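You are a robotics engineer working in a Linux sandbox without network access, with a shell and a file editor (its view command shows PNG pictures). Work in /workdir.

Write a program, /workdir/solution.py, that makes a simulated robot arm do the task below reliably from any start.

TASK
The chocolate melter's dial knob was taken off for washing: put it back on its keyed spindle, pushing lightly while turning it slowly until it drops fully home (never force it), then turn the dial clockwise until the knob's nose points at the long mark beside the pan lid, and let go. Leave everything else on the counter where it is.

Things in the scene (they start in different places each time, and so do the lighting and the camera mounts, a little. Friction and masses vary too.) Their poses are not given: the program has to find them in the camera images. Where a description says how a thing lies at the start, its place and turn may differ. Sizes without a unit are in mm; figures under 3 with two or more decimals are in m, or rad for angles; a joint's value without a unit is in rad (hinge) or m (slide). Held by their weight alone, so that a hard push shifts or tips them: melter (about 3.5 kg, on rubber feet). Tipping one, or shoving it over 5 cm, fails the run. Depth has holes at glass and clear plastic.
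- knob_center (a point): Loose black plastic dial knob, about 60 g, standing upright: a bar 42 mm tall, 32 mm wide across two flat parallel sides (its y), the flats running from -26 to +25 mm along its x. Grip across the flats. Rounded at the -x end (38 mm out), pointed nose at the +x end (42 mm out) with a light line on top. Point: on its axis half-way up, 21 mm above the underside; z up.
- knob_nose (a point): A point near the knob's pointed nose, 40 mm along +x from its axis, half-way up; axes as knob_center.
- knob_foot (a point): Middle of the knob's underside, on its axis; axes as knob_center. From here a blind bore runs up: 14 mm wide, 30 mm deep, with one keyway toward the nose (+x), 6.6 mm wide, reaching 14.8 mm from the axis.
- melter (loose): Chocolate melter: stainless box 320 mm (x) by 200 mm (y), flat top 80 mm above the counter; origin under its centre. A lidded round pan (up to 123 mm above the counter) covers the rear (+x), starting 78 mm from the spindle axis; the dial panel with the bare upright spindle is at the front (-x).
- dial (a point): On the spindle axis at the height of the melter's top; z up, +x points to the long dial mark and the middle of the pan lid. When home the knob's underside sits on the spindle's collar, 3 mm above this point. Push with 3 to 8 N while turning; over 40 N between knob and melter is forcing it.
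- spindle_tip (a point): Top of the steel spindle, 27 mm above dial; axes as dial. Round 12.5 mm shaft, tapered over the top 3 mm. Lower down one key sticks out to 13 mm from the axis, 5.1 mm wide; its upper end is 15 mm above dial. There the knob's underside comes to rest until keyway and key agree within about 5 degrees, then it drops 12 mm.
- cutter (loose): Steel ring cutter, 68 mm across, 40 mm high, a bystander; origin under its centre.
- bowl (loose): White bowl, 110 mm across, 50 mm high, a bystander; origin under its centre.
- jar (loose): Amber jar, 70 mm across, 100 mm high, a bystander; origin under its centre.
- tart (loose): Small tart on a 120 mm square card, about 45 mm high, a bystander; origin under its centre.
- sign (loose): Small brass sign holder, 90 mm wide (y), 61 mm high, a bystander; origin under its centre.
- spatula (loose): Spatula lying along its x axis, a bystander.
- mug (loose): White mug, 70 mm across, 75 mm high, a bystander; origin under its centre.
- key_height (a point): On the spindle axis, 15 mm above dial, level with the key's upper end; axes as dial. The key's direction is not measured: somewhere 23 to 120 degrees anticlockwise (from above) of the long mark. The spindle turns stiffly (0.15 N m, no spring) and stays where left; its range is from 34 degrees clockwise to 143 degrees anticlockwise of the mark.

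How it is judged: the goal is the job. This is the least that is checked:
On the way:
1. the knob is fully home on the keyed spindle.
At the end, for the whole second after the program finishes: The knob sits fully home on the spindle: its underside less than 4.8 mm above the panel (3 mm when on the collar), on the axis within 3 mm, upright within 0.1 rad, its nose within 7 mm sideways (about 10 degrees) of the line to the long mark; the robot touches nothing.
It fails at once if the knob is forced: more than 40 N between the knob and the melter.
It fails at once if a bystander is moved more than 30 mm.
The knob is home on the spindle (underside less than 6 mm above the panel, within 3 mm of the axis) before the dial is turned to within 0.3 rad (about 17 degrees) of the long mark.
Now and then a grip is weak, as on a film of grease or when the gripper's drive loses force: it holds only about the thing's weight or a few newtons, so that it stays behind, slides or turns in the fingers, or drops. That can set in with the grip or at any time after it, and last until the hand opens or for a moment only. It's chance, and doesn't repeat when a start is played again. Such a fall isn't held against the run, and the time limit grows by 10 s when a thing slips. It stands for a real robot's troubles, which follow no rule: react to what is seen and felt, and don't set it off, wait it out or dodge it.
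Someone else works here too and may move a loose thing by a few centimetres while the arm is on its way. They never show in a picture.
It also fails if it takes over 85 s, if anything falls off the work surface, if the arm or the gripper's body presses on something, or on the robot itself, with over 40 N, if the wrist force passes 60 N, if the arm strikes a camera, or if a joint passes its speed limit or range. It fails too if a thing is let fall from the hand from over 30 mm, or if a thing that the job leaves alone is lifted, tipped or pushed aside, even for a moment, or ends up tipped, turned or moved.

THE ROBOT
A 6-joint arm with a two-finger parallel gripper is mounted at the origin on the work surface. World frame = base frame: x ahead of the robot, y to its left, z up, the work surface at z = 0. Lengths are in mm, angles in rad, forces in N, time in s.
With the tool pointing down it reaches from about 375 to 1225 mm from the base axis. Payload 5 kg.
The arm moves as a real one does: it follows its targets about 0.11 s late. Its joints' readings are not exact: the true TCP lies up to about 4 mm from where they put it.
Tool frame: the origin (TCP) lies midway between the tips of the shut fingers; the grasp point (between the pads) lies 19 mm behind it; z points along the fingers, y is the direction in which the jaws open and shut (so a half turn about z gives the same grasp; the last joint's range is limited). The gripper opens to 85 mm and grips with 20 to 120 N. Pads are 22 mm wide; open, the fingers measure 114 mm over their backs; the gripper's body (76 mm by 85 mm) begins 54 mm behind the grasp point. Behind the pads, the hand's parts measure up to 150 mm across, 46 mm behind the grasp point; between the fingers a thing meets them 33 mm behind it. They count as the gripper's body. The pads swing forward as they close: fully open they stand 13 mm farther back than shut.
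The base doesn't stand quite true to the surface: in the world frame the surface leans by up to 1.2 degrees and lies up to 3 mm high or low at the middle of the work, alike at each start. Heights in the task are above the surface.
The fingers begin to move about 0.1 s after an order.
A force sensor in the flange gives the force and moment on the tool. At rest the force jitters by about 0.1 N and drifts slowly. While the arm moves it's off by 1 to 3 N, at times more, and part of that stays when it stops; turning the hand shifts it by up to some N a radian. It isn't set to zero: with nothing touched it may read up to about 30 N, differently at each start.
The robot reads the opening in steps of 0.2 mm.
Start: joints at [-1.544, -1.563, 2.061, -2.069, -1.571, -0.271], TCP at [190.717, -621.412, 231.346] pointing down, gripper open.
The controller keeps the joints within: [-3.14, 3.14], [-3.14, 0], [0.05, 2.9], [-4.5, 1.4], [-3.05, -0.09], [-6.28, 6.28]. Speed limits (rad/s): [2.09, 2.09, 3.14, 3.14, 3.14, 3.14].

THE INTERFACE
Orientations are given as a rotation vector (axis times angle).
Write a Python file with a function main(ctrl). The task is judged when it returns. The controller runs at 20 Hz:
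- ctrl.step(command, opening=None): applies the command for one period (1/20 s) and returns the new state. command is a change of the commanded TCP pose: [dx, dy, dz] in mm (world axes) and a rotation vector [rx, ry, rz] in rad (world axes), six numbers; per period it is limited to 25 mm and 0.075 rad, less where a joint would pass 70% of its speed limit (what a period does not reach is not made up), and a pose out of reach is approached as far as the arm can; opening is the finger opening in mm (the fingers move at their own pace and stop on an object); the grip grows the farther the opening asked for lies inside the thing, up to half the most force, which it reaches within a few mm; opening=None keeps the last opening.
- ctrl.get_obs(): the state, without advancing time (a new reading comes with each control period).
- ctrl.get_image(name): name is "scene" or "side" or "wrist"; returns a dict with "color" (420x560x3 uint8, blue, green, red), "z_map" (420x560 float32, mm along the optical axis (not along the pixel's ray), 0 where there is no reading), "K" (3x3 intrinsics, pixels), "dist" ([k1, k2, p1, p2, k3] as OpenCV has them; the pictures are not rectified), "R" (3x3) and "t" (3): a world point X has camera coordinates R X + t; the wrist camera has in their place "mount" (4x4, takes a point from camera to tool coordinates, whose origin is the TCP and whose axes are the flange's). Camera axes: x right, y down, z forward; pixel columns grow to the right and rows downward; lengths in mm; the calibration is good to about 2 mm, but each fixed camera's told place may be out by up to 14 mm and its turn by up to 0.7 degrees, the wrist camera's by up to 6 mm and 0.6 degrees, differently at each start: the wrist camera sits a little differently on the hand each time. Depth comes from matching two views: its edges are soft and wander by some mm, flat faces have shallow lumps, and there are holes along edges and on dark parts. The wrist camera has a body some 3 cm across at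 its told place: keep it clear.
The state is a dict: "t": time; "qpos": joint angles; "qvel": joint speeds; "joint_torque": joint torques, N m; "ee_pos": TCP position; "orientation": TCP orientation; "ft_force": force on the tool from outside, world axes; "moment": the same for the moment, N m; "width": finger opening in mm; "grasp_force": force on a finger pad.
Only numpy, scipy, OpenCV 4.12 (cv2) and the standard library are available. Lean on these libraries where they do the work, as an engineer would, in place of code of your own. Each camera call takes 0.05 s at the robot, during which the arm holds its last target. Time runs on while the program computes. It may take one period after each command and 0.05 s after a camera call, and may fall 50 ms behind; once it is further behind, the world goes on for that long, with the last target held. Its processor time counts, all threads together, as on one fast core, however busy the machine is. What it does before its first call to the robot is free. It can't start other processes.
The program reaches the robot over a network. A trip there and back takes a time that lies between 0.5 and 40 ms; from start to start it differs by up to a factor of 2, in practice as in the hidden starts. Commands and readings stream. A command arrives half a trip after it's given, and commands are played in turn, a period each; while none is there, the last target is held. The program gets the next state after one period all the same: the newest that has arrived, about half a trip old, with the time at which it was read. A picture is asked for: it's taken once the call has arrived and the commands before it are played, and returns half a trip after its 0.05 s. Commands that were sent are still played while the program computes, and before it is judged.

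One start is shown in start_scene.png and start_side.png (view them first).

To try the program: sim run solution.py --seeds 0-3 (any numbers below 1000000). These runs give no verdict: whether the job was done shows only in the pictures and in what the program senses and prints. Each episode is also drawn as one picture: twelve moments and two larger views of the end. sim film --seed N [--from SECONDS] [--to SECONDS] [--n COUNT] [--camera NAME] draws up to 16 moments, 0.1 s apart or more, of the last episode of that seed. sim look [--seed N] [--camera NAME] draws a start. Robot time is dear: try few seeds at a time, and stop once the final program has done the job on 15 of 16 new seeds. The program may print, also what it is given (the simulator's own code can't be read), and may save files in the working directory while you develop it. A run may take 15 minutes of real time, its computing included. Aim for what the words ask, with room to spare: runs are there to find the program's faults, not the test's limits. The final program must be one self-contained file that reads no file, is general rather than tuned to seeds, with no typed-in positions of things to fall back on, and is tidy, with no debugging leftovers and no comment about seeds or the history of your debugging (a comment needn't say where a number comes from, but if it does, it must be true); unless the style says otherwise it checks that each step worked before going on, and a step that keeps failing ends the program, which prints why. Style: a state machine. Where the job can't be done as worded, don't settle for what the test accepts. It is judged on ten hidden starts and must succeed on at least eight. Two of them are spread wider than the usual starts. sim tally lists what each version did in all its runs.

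```bash
cd /workdir; ls -la; sim --help; nproc; python3 -V
```

View /workdir/start_scene.png

View /workdir/start_side.png

```text
total 684
drwxr-xr-x  3 agent agent   4096 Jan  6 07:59 .
drwxr-xr-x 23 root  root    4096 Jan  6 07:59 ..
drwxr-xr-x  2 agent agent   4096 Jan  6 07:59 pics
-rw-r--r--  1 agent agent 374648 Jan  1  1970 start_scene.png
-rw-r--r--  1 agent agent 309346 Jan  1  1970 start_side.png
usage: sim [-h] {run,look,film,tally} ...

positional arguments:
  {run,look,film,tally}

options:
  -h, --help            show this help message and exit
4
Python 3.13.15
```

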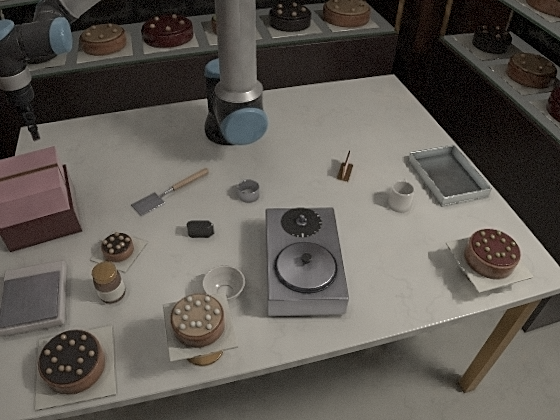

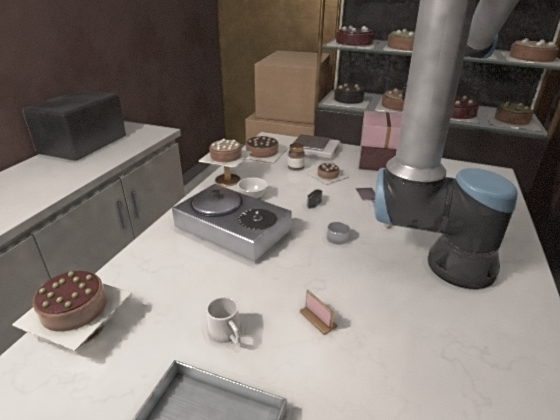

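```bash
cd /workdir; for c in run look film tally; do sim $c --help; done; ls pics; sim look --seed 1; sim look --seed 2 --camera wrist; python3 -c "import cv2,scipy,numpy;print(cv2.__version__,scipy.__version__,numpy.__version__)"; python3 -c "import matplotlib"
```

```text
usage: sim run [-h] [--seeds SEEDS] [--film] program

positional arguments:
  program

options:
  -h, --help     show this help message and exit
  --seeds SEEDS
  --film
usage: sim look [-h] [--seed SEED] [--camera CAMERA]

options:
  -h, --help       show this help message and exit
  --seed SEED
  --camera CAMERA
usage: sim film [-h] [--seed SEED] [--from START] [--to STOP] [--n N]
                [--camera CAMERA]

options:
  -h, --help       show this help message and exit
  --seed SEED
  --from START
  --to STOP
  --n N
  --camera CAMERA
usage: sim tally [-h] [program]

positional arguments:
  program

options:
  -h, --help  show this help message and exit
picture: /workdir/pics/look_1.png
picture: /workdir/pics/look_2.png
4.12.0 1.16.1 2.3.5
Traceback (most recent call last):
  File "<string>", line 1, in <module>
    import matplotlib
ModuleNotFoundError: No module named 'matplotlib'
```

View /workdir/pics/look_1.png

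View /workdir/pics/look_2.png

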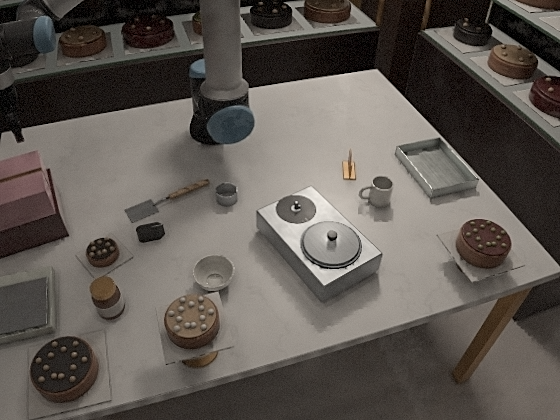

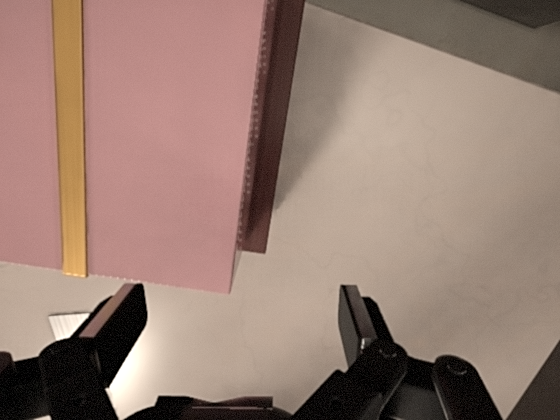

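```bash
cd /workdir; mkdir -p data; cat > probe0.py <<'E'
import pickle, os, numpy as np
def main(ctrl):
    o=ctrl.get_obs()
    d={n:ctrl.get_image(n) for n in ("scene","side","wrist")}
    d['obs']=o
    k=int(abs(d['scene']['t'][0]*1000))%100000
    pickle.dump(d,open(f'/workdir/data/s_{k}.pkl','wb'))
    np.set_printoptions(precision=4,suppress=True)
    print(k,o)
    for n in ("scene","side","wrist"):
        print(n,{a:b for a,b in d[n].items() if a not in('color','z_map')})
E
sim run probe0.py --seeds 0-5 | head -120; ls -ltr data
```

```text
seed 0: ran (1.47 s)
  peaks (forces smoothed over 0.04 s; joint_speed as a share of its limit): {'wrist_N': 0.03, 'joint_speed': 0.0}
  printed:
    84593 {'t': 0.0, 'qpos': array([-1.544 , -1.5633,  2.0612, -2.0688, -1.5708, -0.271 ]), 'qvel': array([ 0.0015, -0.001 , -0.0043, -0.0013, -0.0038, -0.0003]), 'joint_torque': array([ -0.3649, -40.696 , -41.7969,  -4.1704,   0.0129,   0.009 ]), 'ee_pos': array([ 190.7159, -621.4099,  231.3443]), 'orientation': array([ 2.5263, -1.8673,  0.0001]), 'ft_force': array([  6.5548,  12.3318, -20.6388]), 'moment': array([ 0.4142, -0.0233,  0.1182]), 'grasp_force': 0.0, 'width': 85.47}
    scene {'K': array([[472.7636,   0.    , 268.9419],
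           [  0.    , 472.7636, 205.7786],
           [  0.    ,   0.    ,   1.    ]]), 'dist': array([-0.1214,  0.    ,  0.    ,  0.    ,  0.    ]), 'R': array([[ 0.2788,  0.96  ,  0.0247],
           [ 0.683 , -0.1801, -0.7079],
           [-0.6751,  0.2142, -0.7059]]), 't': array([-184.5931, -283.0534, 1775.6669])}
    side {'K': array([[380.7933,   0.    , 283.1443],
           [  0.    , 380.7933, 211.2391],
           [  0.    ,   0.    ,   1.    ]]), 'dist': array([-0.0456,  0.    ,  0.    ,  0.    ,  0.    ]), 'R': array([[-0.9374, -0.3476,  0.0201],
           [-0.2061,  0.5072, -0.8368],
           [ 0.2807, -0.7886, -0.5471]]), 't': array([ 511.741 ,  163.3655, 1054.772 ])}
    wrist {'K': array([[340.0017,   0.    , 281.3749],
           [  0.    , 340.0017, 209.1463],
           [  0.    ,   0.    ,   1.    ]]), 'dist': array([-0.0078,  0.    ,  0.    ,  0.    ,  0.    ]), 'mount': array([[   0.    ,   -0.9472,   -0.3206,   83.0738],
           [   1.    ,    0.0002,   -0.0005,   20.3611],
           [   0.0005,   -0.3206,    0.9472, -142.0926],
           [   0.    ,    0.    ,    0.    ,    1.    ]])}
seed 1: ran (1.47 s)
  peaks (forces smoothed over 0.04 s; joint_speed as a share of its limit): {'wrist_N': 0.03, 'joint_speed': 0.0}
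  printed:
    2844 {'t': 0.0, 'qpos': array([-1.544 , -1.5633,  2.0612, -2.0688, -1.5708, -0.271 ]), 'qvel': array([-0.0011,  0.0008, -0.0037,  0.0001,  0.0034,  0.0029]), 'joint_torque': array([ -0.36  , -40.7257, -41.7857,  -4.167 ,   0.038 ,   0.0211]), 'ee_pos': array([ 190.7177, -621.4121,  231.3453]), 'orientation': array([ 2.5263, -1.8673,  0.0001]), 'ft_force': array([  1.7628, -11.9463,  -5.3271]), 'moment': array([ 0.0328, -0.0043,  0.0293]), 'grasp_force': 0.0, 'width': 85.47}
    scene {'K': array([[472.7636,   0.    , 268.9419],
           [  0.    , 472.7636, 205.7786],
           [  0.    ,   0.    ,   1.    ]]), 'dist': array([-0.1214,  0.    ,  0.    ,  0.    ,  0.    ]), 'R': array([[ 0.3001,  0.9535,  0.0271],
           [ 0.6684, -0.1899, -0.7192],
           [-0.6806,  0.234 , -0.6943]]), 't': array([-202.8441, -293.2895, 1752.362 ])}
    side {'K': array([[380.7933,   0.    , 283.1443],
           [  0.    , 380.7933, 211.2391],
           [  0.    ,   0.    ,   1.    ]]), 'dist': array([-0.0456,  0.    ,  0.    ,  0.    ,  0.    ]), 'R': array([[-0.9475, -0.3194, -0.0154],
           [-0.1635,  0.5254, -0.835 ],
           [ 0.2748, -0.7886, -0.55  ]]), 't': array([ 517.1179,  142.0815, 1077.1987])}
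    wrist {'K': array([[340.0017,   0.    , 281.3749],
           [  0.    , 340.0017, 209.1463],
           [  0.    ,   0.    ,   1.    ]]), 'dist': array([-0.0078,  0.    ,  0.    ,  0.    ,  0.    ]), 'mount': array([[   0.    ,   -0.9472,   -0.3206,   83.0734],
           [   1.    ,    0.0002,   -0.0005,   20.3584],
           [   0.0005,   -0.3206,    0.9472, -142.0829],
           [   0.    ,    0.    ,    0.    ,    1.    ]])}
seed 2: ran (1.47 s)
  peaks (forces smoothed over 0.04 s; joint_speed as a share of its limit): {'wrist_N': 0.03, 'joint_speed': 0.0}
  printed:
    76369 {'t': 0.0, 'qpos': array([-1.544 , -1.5633,  2.0612, -2.0688, -1.5708, -0.271 ]), 'qvel': array([-0.0016, -0.0015,  0.0019,  0.0016,  0.0016, -0.0031]), 'joint_torque': array([ -0.3648, -40.7457, -41.7978,  -4.1708,   0.015 ,  -0.0164]), 'ee_pos': array([ 190.7189, -621.41  ,  231.344 ]), 'orientation': array([ 2.5263, -1.8673,  0.0001]), 'ft_force': array([ -0.4925,  -4.3961, -17.7622]), 'moment': array([ 0.0902, -0.2701,  0.0652]), 'grasp_force': 0.0, 'width': 85.47}
    scene {'K': array([[472.7636,   0.    , 268.9419],
           [  0.    , 472.7636, 205.7786],
           [  0.    ,   0.    ,   1.    ]]), 'dist': array([-0.1214,  0.    ,  0.    ,  0.    ,  0.    ]), 'R': array([[ 0.2748,  0.9615,  0.0067],
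           [ 0.6806, -0.1896, -0.7077],
           [-0.6792,  0.199 , -0.7064]]), 't': array([-176.3698, -306.5187, 1771.3738])}
    side {'K': array([[380.7933,   0.    , 283.1443],
           [  0.    , 380.7933, 211.2391],
           [  0.    ,   0.    ,   1.    ]]), 'dist': array([-0.0456,  0.    ,  0.    ,  0.    ,  0.    ]), 'R': array([[-0.9373, -0.3484, -0.0028],
           [-0.1912,  0.5212, -0.8317],
           [ 0.2912, -0.7791, -0.5552]]), 't': array([ 534.8013,  164.4645, 1088.2687])}
    wrist {'K': array([[340.0017,   0.    , 281.3749],
           [  0.    , 340.0017, 209.1463],
           [  0.    ,   0.    ,   1.    ]]), 'dist': array([-0.0078,  0.    ,  0.    ,  0.    ,  0.    ]), 'mount': array([[   0.    ,   -0.9472,   -0.3206,   83.0834],
           [   1.    ,    0.0002,   -0.0005,   20.3482],
           [   0.0005,   -0.3206,    0.9472, -142.0677],
           [   0.    ,    0.    ,    0.    ,    1.    ]])}
seed 3: ran (1.47 s)
  peaks (forces smoothed over 0.04 s; joint_speed as a share of its limit): {'wrist_N': 0.03, 'joint_speed': 0.0}
  printed:
    67314 {'t': 0.0, 'qpos': array([-1.544 , -1.5633,  2.0612, -2.0688, -1.5708, -0.271 ]), 'qvel': array([-0.0022,  0.002 , -0.0001,  0.0024, -0.0014, -0.0022]), 'joint_torque': array([ -0.3838, -40.7793, -41.8029,  -4.1454,   0.0257,  -0.0033]), 'ee_pos': array([ 190.7192, -621.4118,  231.3458]), 'orientation': array([ 2.5263, -1.8673,  0.0001]), 'ft_force': array([5.8785, 0.1136, 0.817 ]), 'moment': array([-0.0098, -0.0752,  0.0517]), 'grasp_force': 0.0, 'width': 85.47}
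    scene {'K': array([[472.7636,   0.    , 268.9419],
           [  0.    , 472.7636, 205.7786],
           [  0.    ,   0.    ,   1.    ]]), 'dist': array([-0.1214,  0.    ,  0.    ,  0.    ,  0.    ]), 'R': array([[ 0.2754,  0.9613,  0.0093],
           [ 0.6837, -0.1891, -0.7048],
           [-0.6758,  0.2004, -0.7093]]), 't': array([-167.3148, -316.7137, 1774.812 ])}
    side {'K': array([[380.7933,   0.    , 283.1443],
           [  0.    , 380.7933, 211.2391],
           [  0.    ,   0.    ,   1.    ]]), 'dist': array([-0.0456,  0.    ,  0.    ,  0.    ,  0.    ]), 'R': array([[-0.9421, -0.3351,  0.0094],
           [-0.1798,  0.4813, -0.8579],
           [ 0.283 , -0.8099, -0.5137]]), 't': array([ 499.8211,  182.0721, 1084.5286])}
    wrist {'K': array([[340.0017,   0.    , 281.3749],
           [  0.    , 340.0017, 209.1463],
           [  0.    ,   0.    ,   1.    ]]), 'dist': array([-0.0078,  0.    ,  0.    ,  0.    ,  0.    ]), 'mount': array([[   0.    ,   -0.9472,   -0.3206,   83.0782],
           [   1.    ,    0.0002,   -0.0005,   20.3569],
           [   0.0005,   -0.3206,    0.9472, -142.0868],
           [   0.    ,    0.    ,    0.    ,    1.    ]])}
seed 4: ran (1.47 s)
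  peaks (forces smoothed over 0.04 s; joint_speed as a share of its limit): {'wrist_N': 0.03, 'joint_speed': 0.0}
  printed:
    87012 {'t': 0.0, 'qpos': array([-1.544 , -1.5633,  2.0612, -2.0688, -1.5708, -0.271 ]), 'qvel': array([-0.0008,  0.001 , -0.0016, -0.0014, -0.0024,  0.0006]), 'joint_torque': array([ -0.3688, -40.7633, -41.803 ,  -4.1618,  -0.0053,  -0.0125]), 'ee_pos': array([ 190.7182, -621.4104,  231.3442]), 'orientation': array([ 2.5263, -1.8673,  0.0001]), 'ft_force': array([-14.7858,  -1.3615,  -4.4007]), 'moment': array([-0.0716,  0.4081,  0.1236]), 'grasp_force': 0.0, 'width': 85.47}
    scene {'K': array([[472.7636,   0.    , 268.9419],
           [  0.    , 472.7636, 205.7786],
           [  0.    ,   0.    ,   1.    ]]), 'dist': array([-0.1214,  0.    ,  0.    ,  0.    ,  0.    ]), 'R': array([[ 0.2759,  0.9612,  0.0074],
           [ 0.6648, -0.1853, -0.7237],
           [-0.6942,  0.2046, -0.6901]]), 't': array([-187.0121, -257.285 , 1780.7557])}
    side {'K': array([[380.7933,   0.    , 283.1443],
           [  0.    , 380.7933, 211.2391],
           [  0.    ,   0.    ,   1.    ]]), 'dist': array([-0.0456,  0.    ,  0.    ,  0.    ,  0.    ]), 'R': array([[-0.9513, -0.3081,  0.0081],
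           [-0.1806,  0.5359, -0.8248],
           [ 0.2498, -0.7861, -0.5654]]), 't': array([ 495.6775,  159.1453, 1071.6849])}
    wrist {'K': array([[340.0017,   0.    , 281.3749],
           [  0.    , 340.0017, 209.1463],
           [  0.    ,   0.    ,   1.    ]]), 'dist': array([-0.0078,  0.    ,  0.    ,  0.    ,  0.    ]), 'mount': array([[   0.    ,   -0.9472,   -0.3206,   83.069 ],
           [   1.    ,    0.0002,   -0.0005,   20.3608],
           [   0.0005,   -0.3206,    0.9472, -142.0831],
           [   0.    ,    0.    ,    0.    ,    1.    ]])}
seed 5: ran (1.47 s)
  peaks (forces smoothed over 0.04 s; joint_speed as a share of its limit): {'wrist_N': 0.03, 'joint_speed': 0.0}
  printed:
    66989 {'t': 0.0, 'qpos': array([-1.544 , -1.5633,  2.0612, -2.0688, -1.5708, -0.271 ]), 'qvel': array([ 0.0006,  0.0041, -0.0024, -0.0031,  0.0005, -0.0004]), 'joint_torque': array([ -0.3665, -40.8049, -41.8258,  -4.1514,  -0.0114,   0.0105]), 'ee_pos': array([ 190.7187, -621.4122,  231.3469]), 'orientation': array([ 2.5263, -1.8673,  0.0001]), 'ft_force': array([  2.7111, -14.4644,  -2.8683]), 'moment': array([-0.9856, -0.0967, -0.4502]), 'grasp_force': 0.0, 'width': 85.47}
    scene {'K': array([[472.7636,   0.    , 268.9419],
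           [  0.    , 472.7636, 205.7786],
           [  0.    ,   0.    ,   1.    ]]), 'dist': array([-0.1214,  0.    ,  0.    ,  0.    ,  0.    ]), 'R': array([[ 0.2685,  0.9629,  0.0269],
           [ 0.6837, -0.1708, -0.7095],
           [-0.6786,  0.2089, -0.7042]]), 't': array([-166.9897, -300.5539, 1773.2802])}
    side {'K': array([[380.7933,   0.    , 283.1443],
           [  0.    , 380.7933, 211.2391],
           [  0.    ,   0.    ,   1.    ]]), 'dist': array([-0.0456,  0.    ,  0.    ,  0.    ,  0.    ]), 'R': array([[-0.9437, -0.3297, -0.0265],
           [-0.1565,  0.5158, -0.8423],
           [ 0.2914, -0.7907, -0.5384]]), 't': array([ 512.695 ,  162.0539, 1075.3633])}
    wrist {'K': array([[340.0017,   0.    , 281.3749],
           [  0.    , 340.0017, 209.1463],
           [  0.    ,   0.    ,   1.    ]]), 'dist': array([-0.0078,  0.    ,  0.    ,  0.    ,  0.    ]), 'mount': array([[   0.    ,   -0.9472,   -0.3206,   83.0844],
           [   1.    ,    0.0002,   -0.0005,   20.3496],
           [   0.0005,   -0.3206,    0.9472, -142.0741],
           [   0.    ,    0.    ,    0.    ,    1.    ]])}
total 28968
-rw-r--r-- 1 agent agent 4941353 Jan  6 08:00 s_76369.pkl
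-rw-r--r-- 1 agent agent 4941353 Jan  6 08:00 s_2844.pkl
-rw-r--r-- 1 agent agent 4941353 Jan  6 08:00 s_84593.pkl
-rw-r--r-- 1 agent agent 4941353 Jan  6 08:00 s_67314.pkl
-rw-r--r-- 1 agent agent 4941353 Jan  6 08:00 s_66989.pkl
-rw-r--r-- 1 agent agent 4941353 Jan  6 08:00 s_87012.pkl
```

```bash
cd /workdir; cat > viz.py <<'E'
import pickle,glob,numpy as np,cv2
from scipy.spatial.transform import Rotation as Rot
def cloud(im,R=None,t=None):
    h,w=im['z_map'].shape
    uv=np.stack(np.meshgrid(np.arange(w),np.arange(h)),-1).astype(np.float32).reshape(-1,1,2)
    n=cv2.undistortPoints(uv,im['K'],im['dist']).reshape(h,w,2)
    z=im['z_map']
    P=np.dstack([n*z[...,None],z])
    if R is None: R,t=im['R'],im['t']
    return (P-t)@R, z>0
def ortho(im,z,R=None,t=None,x=(100,1100),y=(-600,600),s=2):
    if R is None: R,t=im['R'],im['t']
    X,Y=np.meshgrid(np.arange(x[0],x[1],s),np.arange(y[0],y[1],s),indexing='ij')
    P=np.stack([X,Y,X*0+z],-1).reshape(-1,3).astype(float)
    uv=cv2.projectPoints(P,cv2.Rodrigues(R)[0],t,im['K'],im['dist'])[0].reshape(*X.shape,2).astype(np.float32)
    return cv2.remap(im['color'],uv[...,0],uv[...,1],cv2.INTER_LINEAR)
def hcol(W,ok,lo=-10,hi=140):
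    c=cv2.applyColorMap(np.clip((W[...,2]-lo)/(hi-lo)*255,0,255).astype(np.uint8),cv2.COLORMAP_TURBO);c[~ok]=0;return c
if __name__=='__main__':
    rows=[]
    for k in (84593,2844,76369,67314,87012,66989):
        d=pickle.load(open(f'data/s_{k}.pkl','rb'))
        r=[]
        for n in('scene','side'):
            r+=[d[n]['color'],hcol(*cloud(d[n]))]
            print(-d[n]['R'].T@d[n]['t'])
        rows.append(np.hstack(r))
    cv2.imwrite('pics/a.png',np.vstack(rows[:3]));cv2.imwrite('pics/b.png',np.vstack(rows[3:]))
    cv2.imwrite('pics/c.png',ortho(d['scene'],0,s=1.25))
E
python3 viz.py
```

View /workdir/pics/a.png

View /workdir/pics/b.png

View /workdir/pics/c.png

```text
[1443.61305056 -254.09983801 1057.63951772]
[217.30007252 926.83312715 703.47151575]
[1449.56344212 -272.30797189 1011.21278021]
[217.19189784 940.03902419 719.10323568]
[1460.21251837 -241.08180469 1035.60817137]
[215.83145673 948.46156265 742.44667595]
[1462.05072722 -254.74811528 1037.19360337]
[196.69965962 958.2656055  708.66768582]
[1458.81135709 -232.21620257 1044.12885409]
[232.5503423  909.87022619 733.20421469]
[1453.6468811  -260.91774833 1039.98731076]
[195.8809343  935.75747883 729.04898641]
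```

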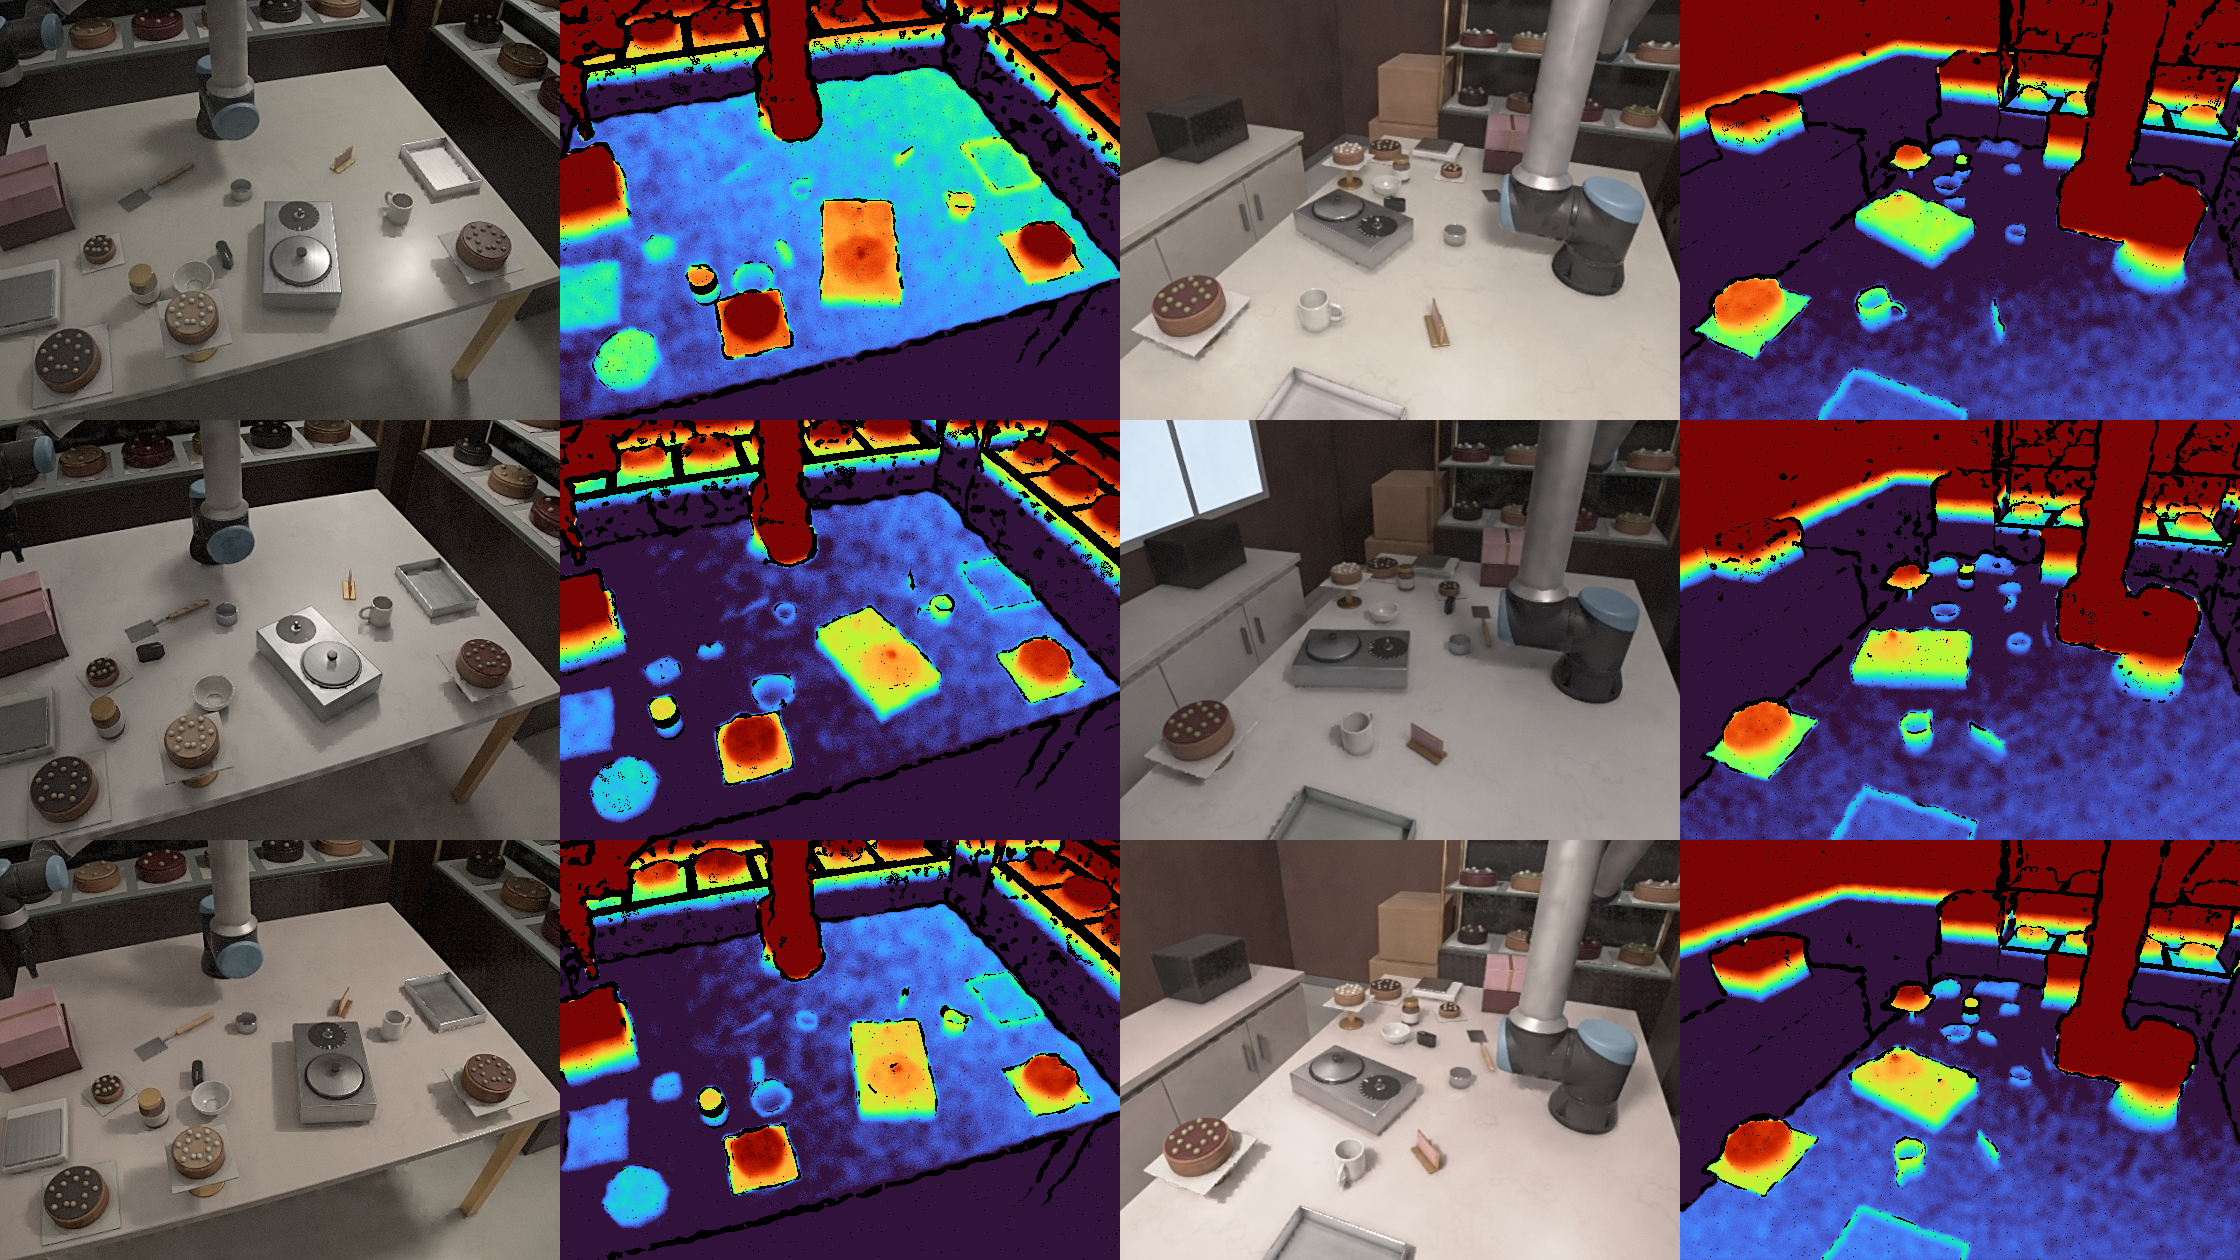

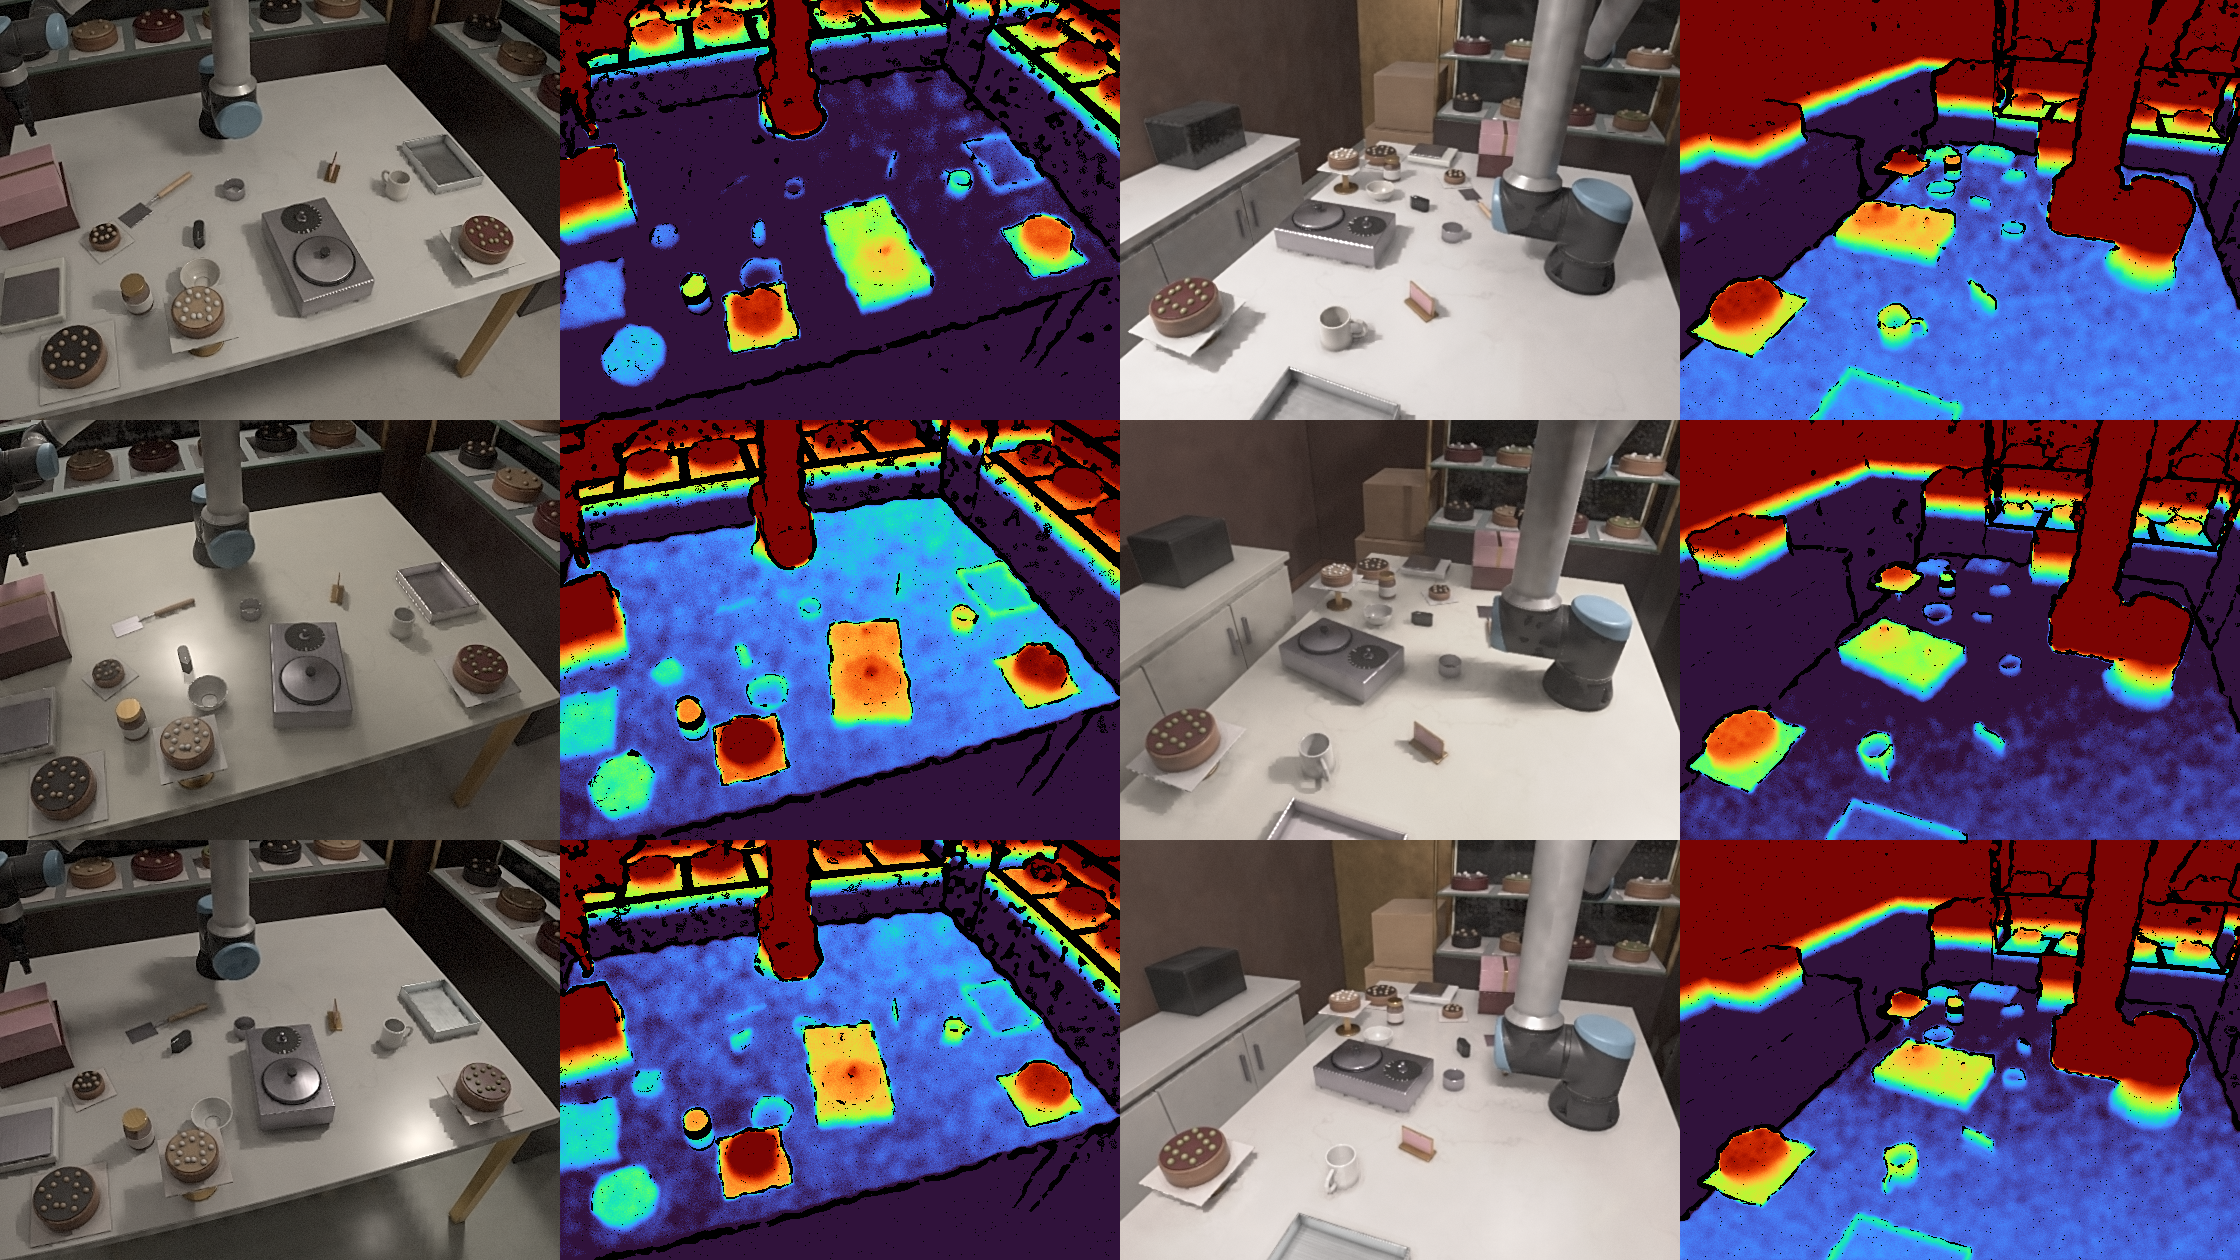

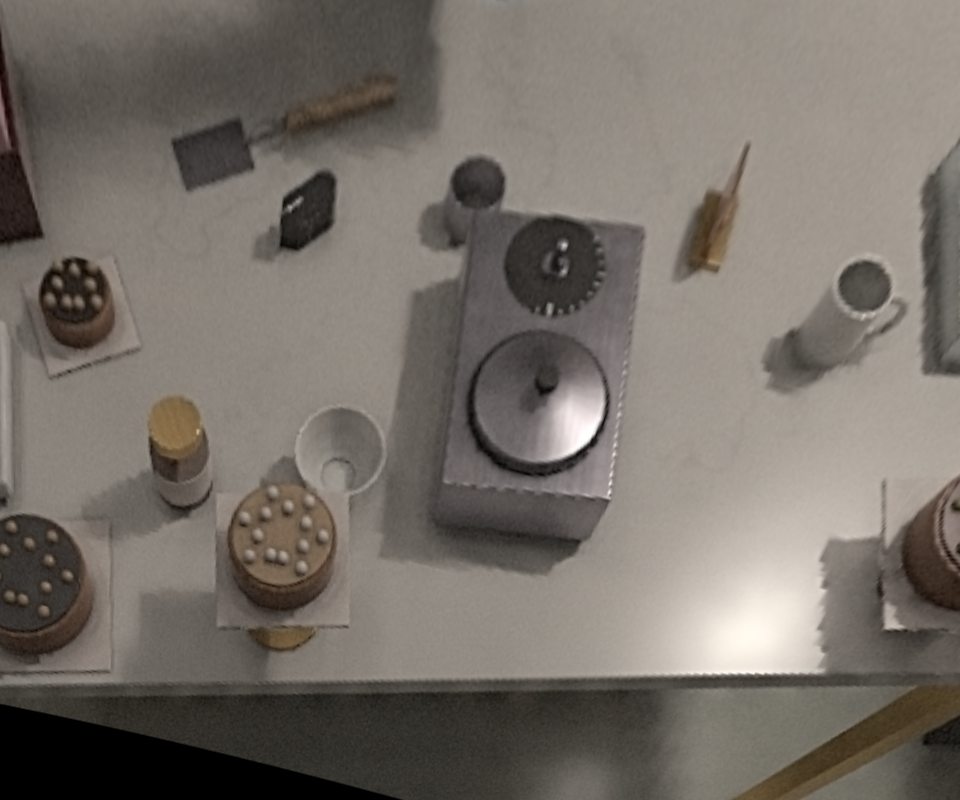

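```bash
cd /workdir; cat > coarse.py <<'E'
import numpy as np, cv2
from scipy.spatial.transform import Rotation as Rot
from viz import cloud
def plane(P):
    A=np.c_[P[:,:2],np.ones(len(P))]
    c=np.array([0,0,np.median(P[:,2])])
    for tol in (25,15,8,5,5):
        m=abs(P[:,2]-A@c)<tol
        c=np.linalg.lstsq(A[m],P[m,2],rcond=None)[0]
    return c
def survey(im):
    W,ok=cloud(im)
    r=np.hypot(W[...,0],W[...,1])
    zone=ok&(r>250)&(r<1200)&(W[...,0]>0)
    c=plane(W[zone&(abs(W[...,2])<50)][::11])
    H=W[...,2]-W[...,:2]@c[:2]-c[2]
    top=zone&(H>65)&(H<135)
    n,lab,st,_=cv2.connectedComponentsWithStats(cv2.morphologyEx(top.astype(np.uint8),cv2.MORPH_OPEN,np.ones((3,3))))
    best=[]
    for i in range(1,n):
        if st[i,4]<1000: continue
        m=(lab==i)&top
        (cx,cy),(a,b),ang=cv2.minAreaRect(W[m][:,:2].astype(np.float32))
        ang=np.radians(ang)
        if a<b:a,b,ang=b,a,ang+np.pi/2
        u=np.array([np.cos(ang),np.sin(ang)])
        s=(W[m][:,:2]-(cx,cy))@u
        if H[m][s>0].mean()<H[m][s<0].mean(): u=-u
        best.append((abs(a-320)+abs(b-200),cx,cy,np.degrees(np.arctan2(u[1],u[0])),a,b))
    g=im['color'].max(2).astype(np.float32)
    tab=(zone&(abs(H)<6)).astype(np.float32)
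    bg=cv2.blur(g*tab,(61,61))/np.maximum(cv2.blur(tab,(61,61)),1e-3)
    rel=cv2.GaussianBlur(g,(0,0),0.8)/np.maximum(bg,1)
    dark=(rel<0.42).astype(np.uint8)
    dark=cv2.morphologyEx(dark,cv2.MORPH_CLOSE,np.ones((3,3)))
    n,lab,st,_=cv2.connectedComponentsWithStats(dark)
    ks=[]
    for i in range(1,n):
        if not 40<st[i,4]<3000: continue
        m=(lab==i)&zone
        if m.sum()<20: continue
        h=np.percentile(H[m],[10,50,90]);z=np.median(im['z_map'][m])
        if h[2]>65 or h[2]<10: continue
        ks.append(np.r_[np.median(W[m][:,:2],0),h,st[i,4]*(z/im['K'][0,0])**2,np.median(rel[m])*100,im['color'][m].mean(0)])
    return c,sorted(best),ks
if __name__=='__main__':
    import pickle
    np.set_printoptions(precision=0,suppress=True,linewidth=150)
    for k in (84593,2844,76369,67314,87012,66989):
        d=pickle.load(open(f'data/s_{k}.pkl','rb'))
        for n in('scene','side'):
            c,b,ks=survey(d[n]);print(k,n,c*[1000,1000,1],np.array(b[:2]).ravel());print(np.array(ks))
E
python3 coarse.py
```

```text
84593 scene [-15.  26.  26.] [  19.  678.   76.  -17.  333.  195.   54.  311. -586.  -30.  308.  157.]
[[ 393. -613.    2.    7.   10.  852.   40.   25.   29.   36.]
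 [ 502. -460.   38.   41.   44.  359.   41.   32.   38.   44.]
 [ 600. -125.   37.   42.   46.  402.   41.   46.   51.   53.]
 [ 408. -711.    2.    6.   10.  338.   39.   22.   25.   32.]
 [ 532. -464.   34.   38.   41.  459.   40.   32.   38.   45.]
 [ 650. -122.   12.   24.   35.  444.   39.   39.   44.   46.]
 [ 815. -537.   47.   52.   56. 4005.   41.   37.   41.   46.]]
84593 side [-17.  26.  -9.] [ 28. 683.  72. -16. 330. 218. 211. 845. 542. -54. 169. 140.]
[[  478. -1079.   -92.    -3.    42. 36536.    32.    34.    36.    45.]
 [  345.  -540.     8.    15.    21.  1127.    39.    39.    42.    56.]
 [  614.  -108.    16.    32.    42.  2682.    33.    52.    55.    59.]]
2844 scene [-4. 25. -4.] [ 22. 658. 138.  17. 333. 209. 185. 839. 551.  94. 170. 165.]
[[ 351.  727.    9.   15.   27. 1073.   37.   45.   50.   50.]
 [ 487. -298.    9.   28.   41. 3256.   28.   26.   29.   31.]
 [ 514. -438.   31.   36.   41. 2610.   29.   20.   26.   34.]
 [ 549. -431.    8.   12.   17.  330.   39.   21.   29.   42.]
 [ 852. -545.   48.   52.   56. 9142.   37.   28.   32.   37.]]
2844 side [-13.  18.  -6.] [ 28. 658. 124.  15. 323. 225. 187. 851. 537.  26. 170. 163.]
[[  883.  -536.    28.    51.    55. 15700.    39.    31.    36.    44.]
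 [  831.  -555.    53.    58.    60.  1399.    38.    29.    33.    41.]
 [  461.  -284.    13.    35.    42.  1577.    31.    30.    31.    34.]
 [  346.   571.     3.     5.    20.   273.    35.    46.    48.    48.]]
76369 scene [-6. 29. -1.] [  18.  638.  182.  -14.  335.  203.   45.  326. -584.  -33.  314.  161.]
[[ 342.   15.    7.   10.   17.  465.   40.   45.   50.   56.]
 [ 537. -185.   30.   38.   42. 1762.   32.   38.   43.   47.]
 [ 404. -630.    5.   12.   23. 2436.   38.   24.   28.   44.]
 [ 518. -445.   34.   39.   43. 1571.   35.   24.   32.   43.]
 [ 820. -536.   45.   51.   54. 5558.   40.   37.   43.   50.]
 [ 911. -540.   14.   21.   31.  313.   40.   16.   27.   44.]]
76369 side [ 3. 25. -9.] [ 31. 665. 176. -14. 337. 214. 172. 869. 554. -56. 188. 160.]
[[ 545. -174.    9.   27.   38. 2398.   36.   59.   62.   69.]]
67314 scene [ -3.  15. -16.] [ 23. 704.  98.   3. 333. 210. 166. 830. 572.  98. 185. 169.]
[[  551.  -194.    22.    41.    47.  2031.    31.    41.    45.    48.]
 [  400.  -644.     5.    10.    15.  1546.    37.    26.    29.    44.]
 [  469.  -463.    32.    36.    40.  1755.    31.    20.    28.    38.]
 [  842.  -552.    48.    53.    56. 10089.    32.    29.    34.    40.]
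 [  892.  -269.     3.     7.    22.   240.    38.    23.    39.    50.]]
67314 side [-4.  9.  9.] [ 13. 709.  98.   3. 322. 210. 171. 858. 533. -65. 189. 160.]
[[    8. -1110.   -75.   -17.    38. 34650.    34.    48.    49.    56.]
 [  530.  -175.     9.    27.    38.  2445.    36.    65.    67.    70.]
 [  795.   562.     2.     7.    20.   266.    35.    35.    44.    53.]
 [  565.   593.     3.     7.    26.  1120.    37.    65.    65.    67.]]
87012 scene [-13.  20.  20.] [  16.  666.  112.  -15.  335.  199.   95.  338. -592.  -33.  291.  134.]
[[ 537. -205.    6.   18.   34.  634.   37.   56.   64.   70.]
 [ 828. -509.   50.   54.   57. 2659.   40.   37.   42.   48.]
 [ 844. -598.   48.   52.   55. 1341.   40.   32.   37.   43.]
 [ 891. -520.   48.   53.   56.  238.   40.   26.   32.   39.]]
87012 side [-12.  25. -12.] [ 23. 681. 106. -14. 331. 213. 190. 850. 541. -18. 174. 157.]
[[ 517. -199.    9.   22.   35. 1886.   40.   69.   73.   78.]]
66989 scene [-12.  14.  11.] [ 20. 614.  51.  -7. 338. 202. 185. 835. 544.  75. 178. 157.]
[[ 360.  -22.   10.   18.   29.  968.   37.   41.   42.   46.]
 [ 402. -216.   14.   30.   42. 2517.   36.   34.   38.   40.]
 [ 496. -502.   32.   36.   40. 1833.   35.   22.   29.   37.]
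 [ 779.   78.    1.    5.   10.  873.   39.   40.   43.   47.]
 [ 849. -514.   54.   55.   58.  368.   41.   39.   44.   50.]
 [ 833. -619.   47.   52.   57.  201.   39.   28.   33.   40.]
 [ 918. -555.    8.   15.   20.  222.   40.   25.   30.   40.]]
66989 side [-4. 25. -2.] [ 23. 615.  59.  -7. 329. 214. 172. 847. 550.  -3. 184. 163.]
[[  586.  -969.   -88.   -34.    36. 32638.    38.    49.    52.    61.]
 [  381.  -179.     9.    26.    34.  1578.    37.    61.    63.    67.]
 [  789.   563.     1.     7.    15.   248.    39.    49.    59.    71.]]
```

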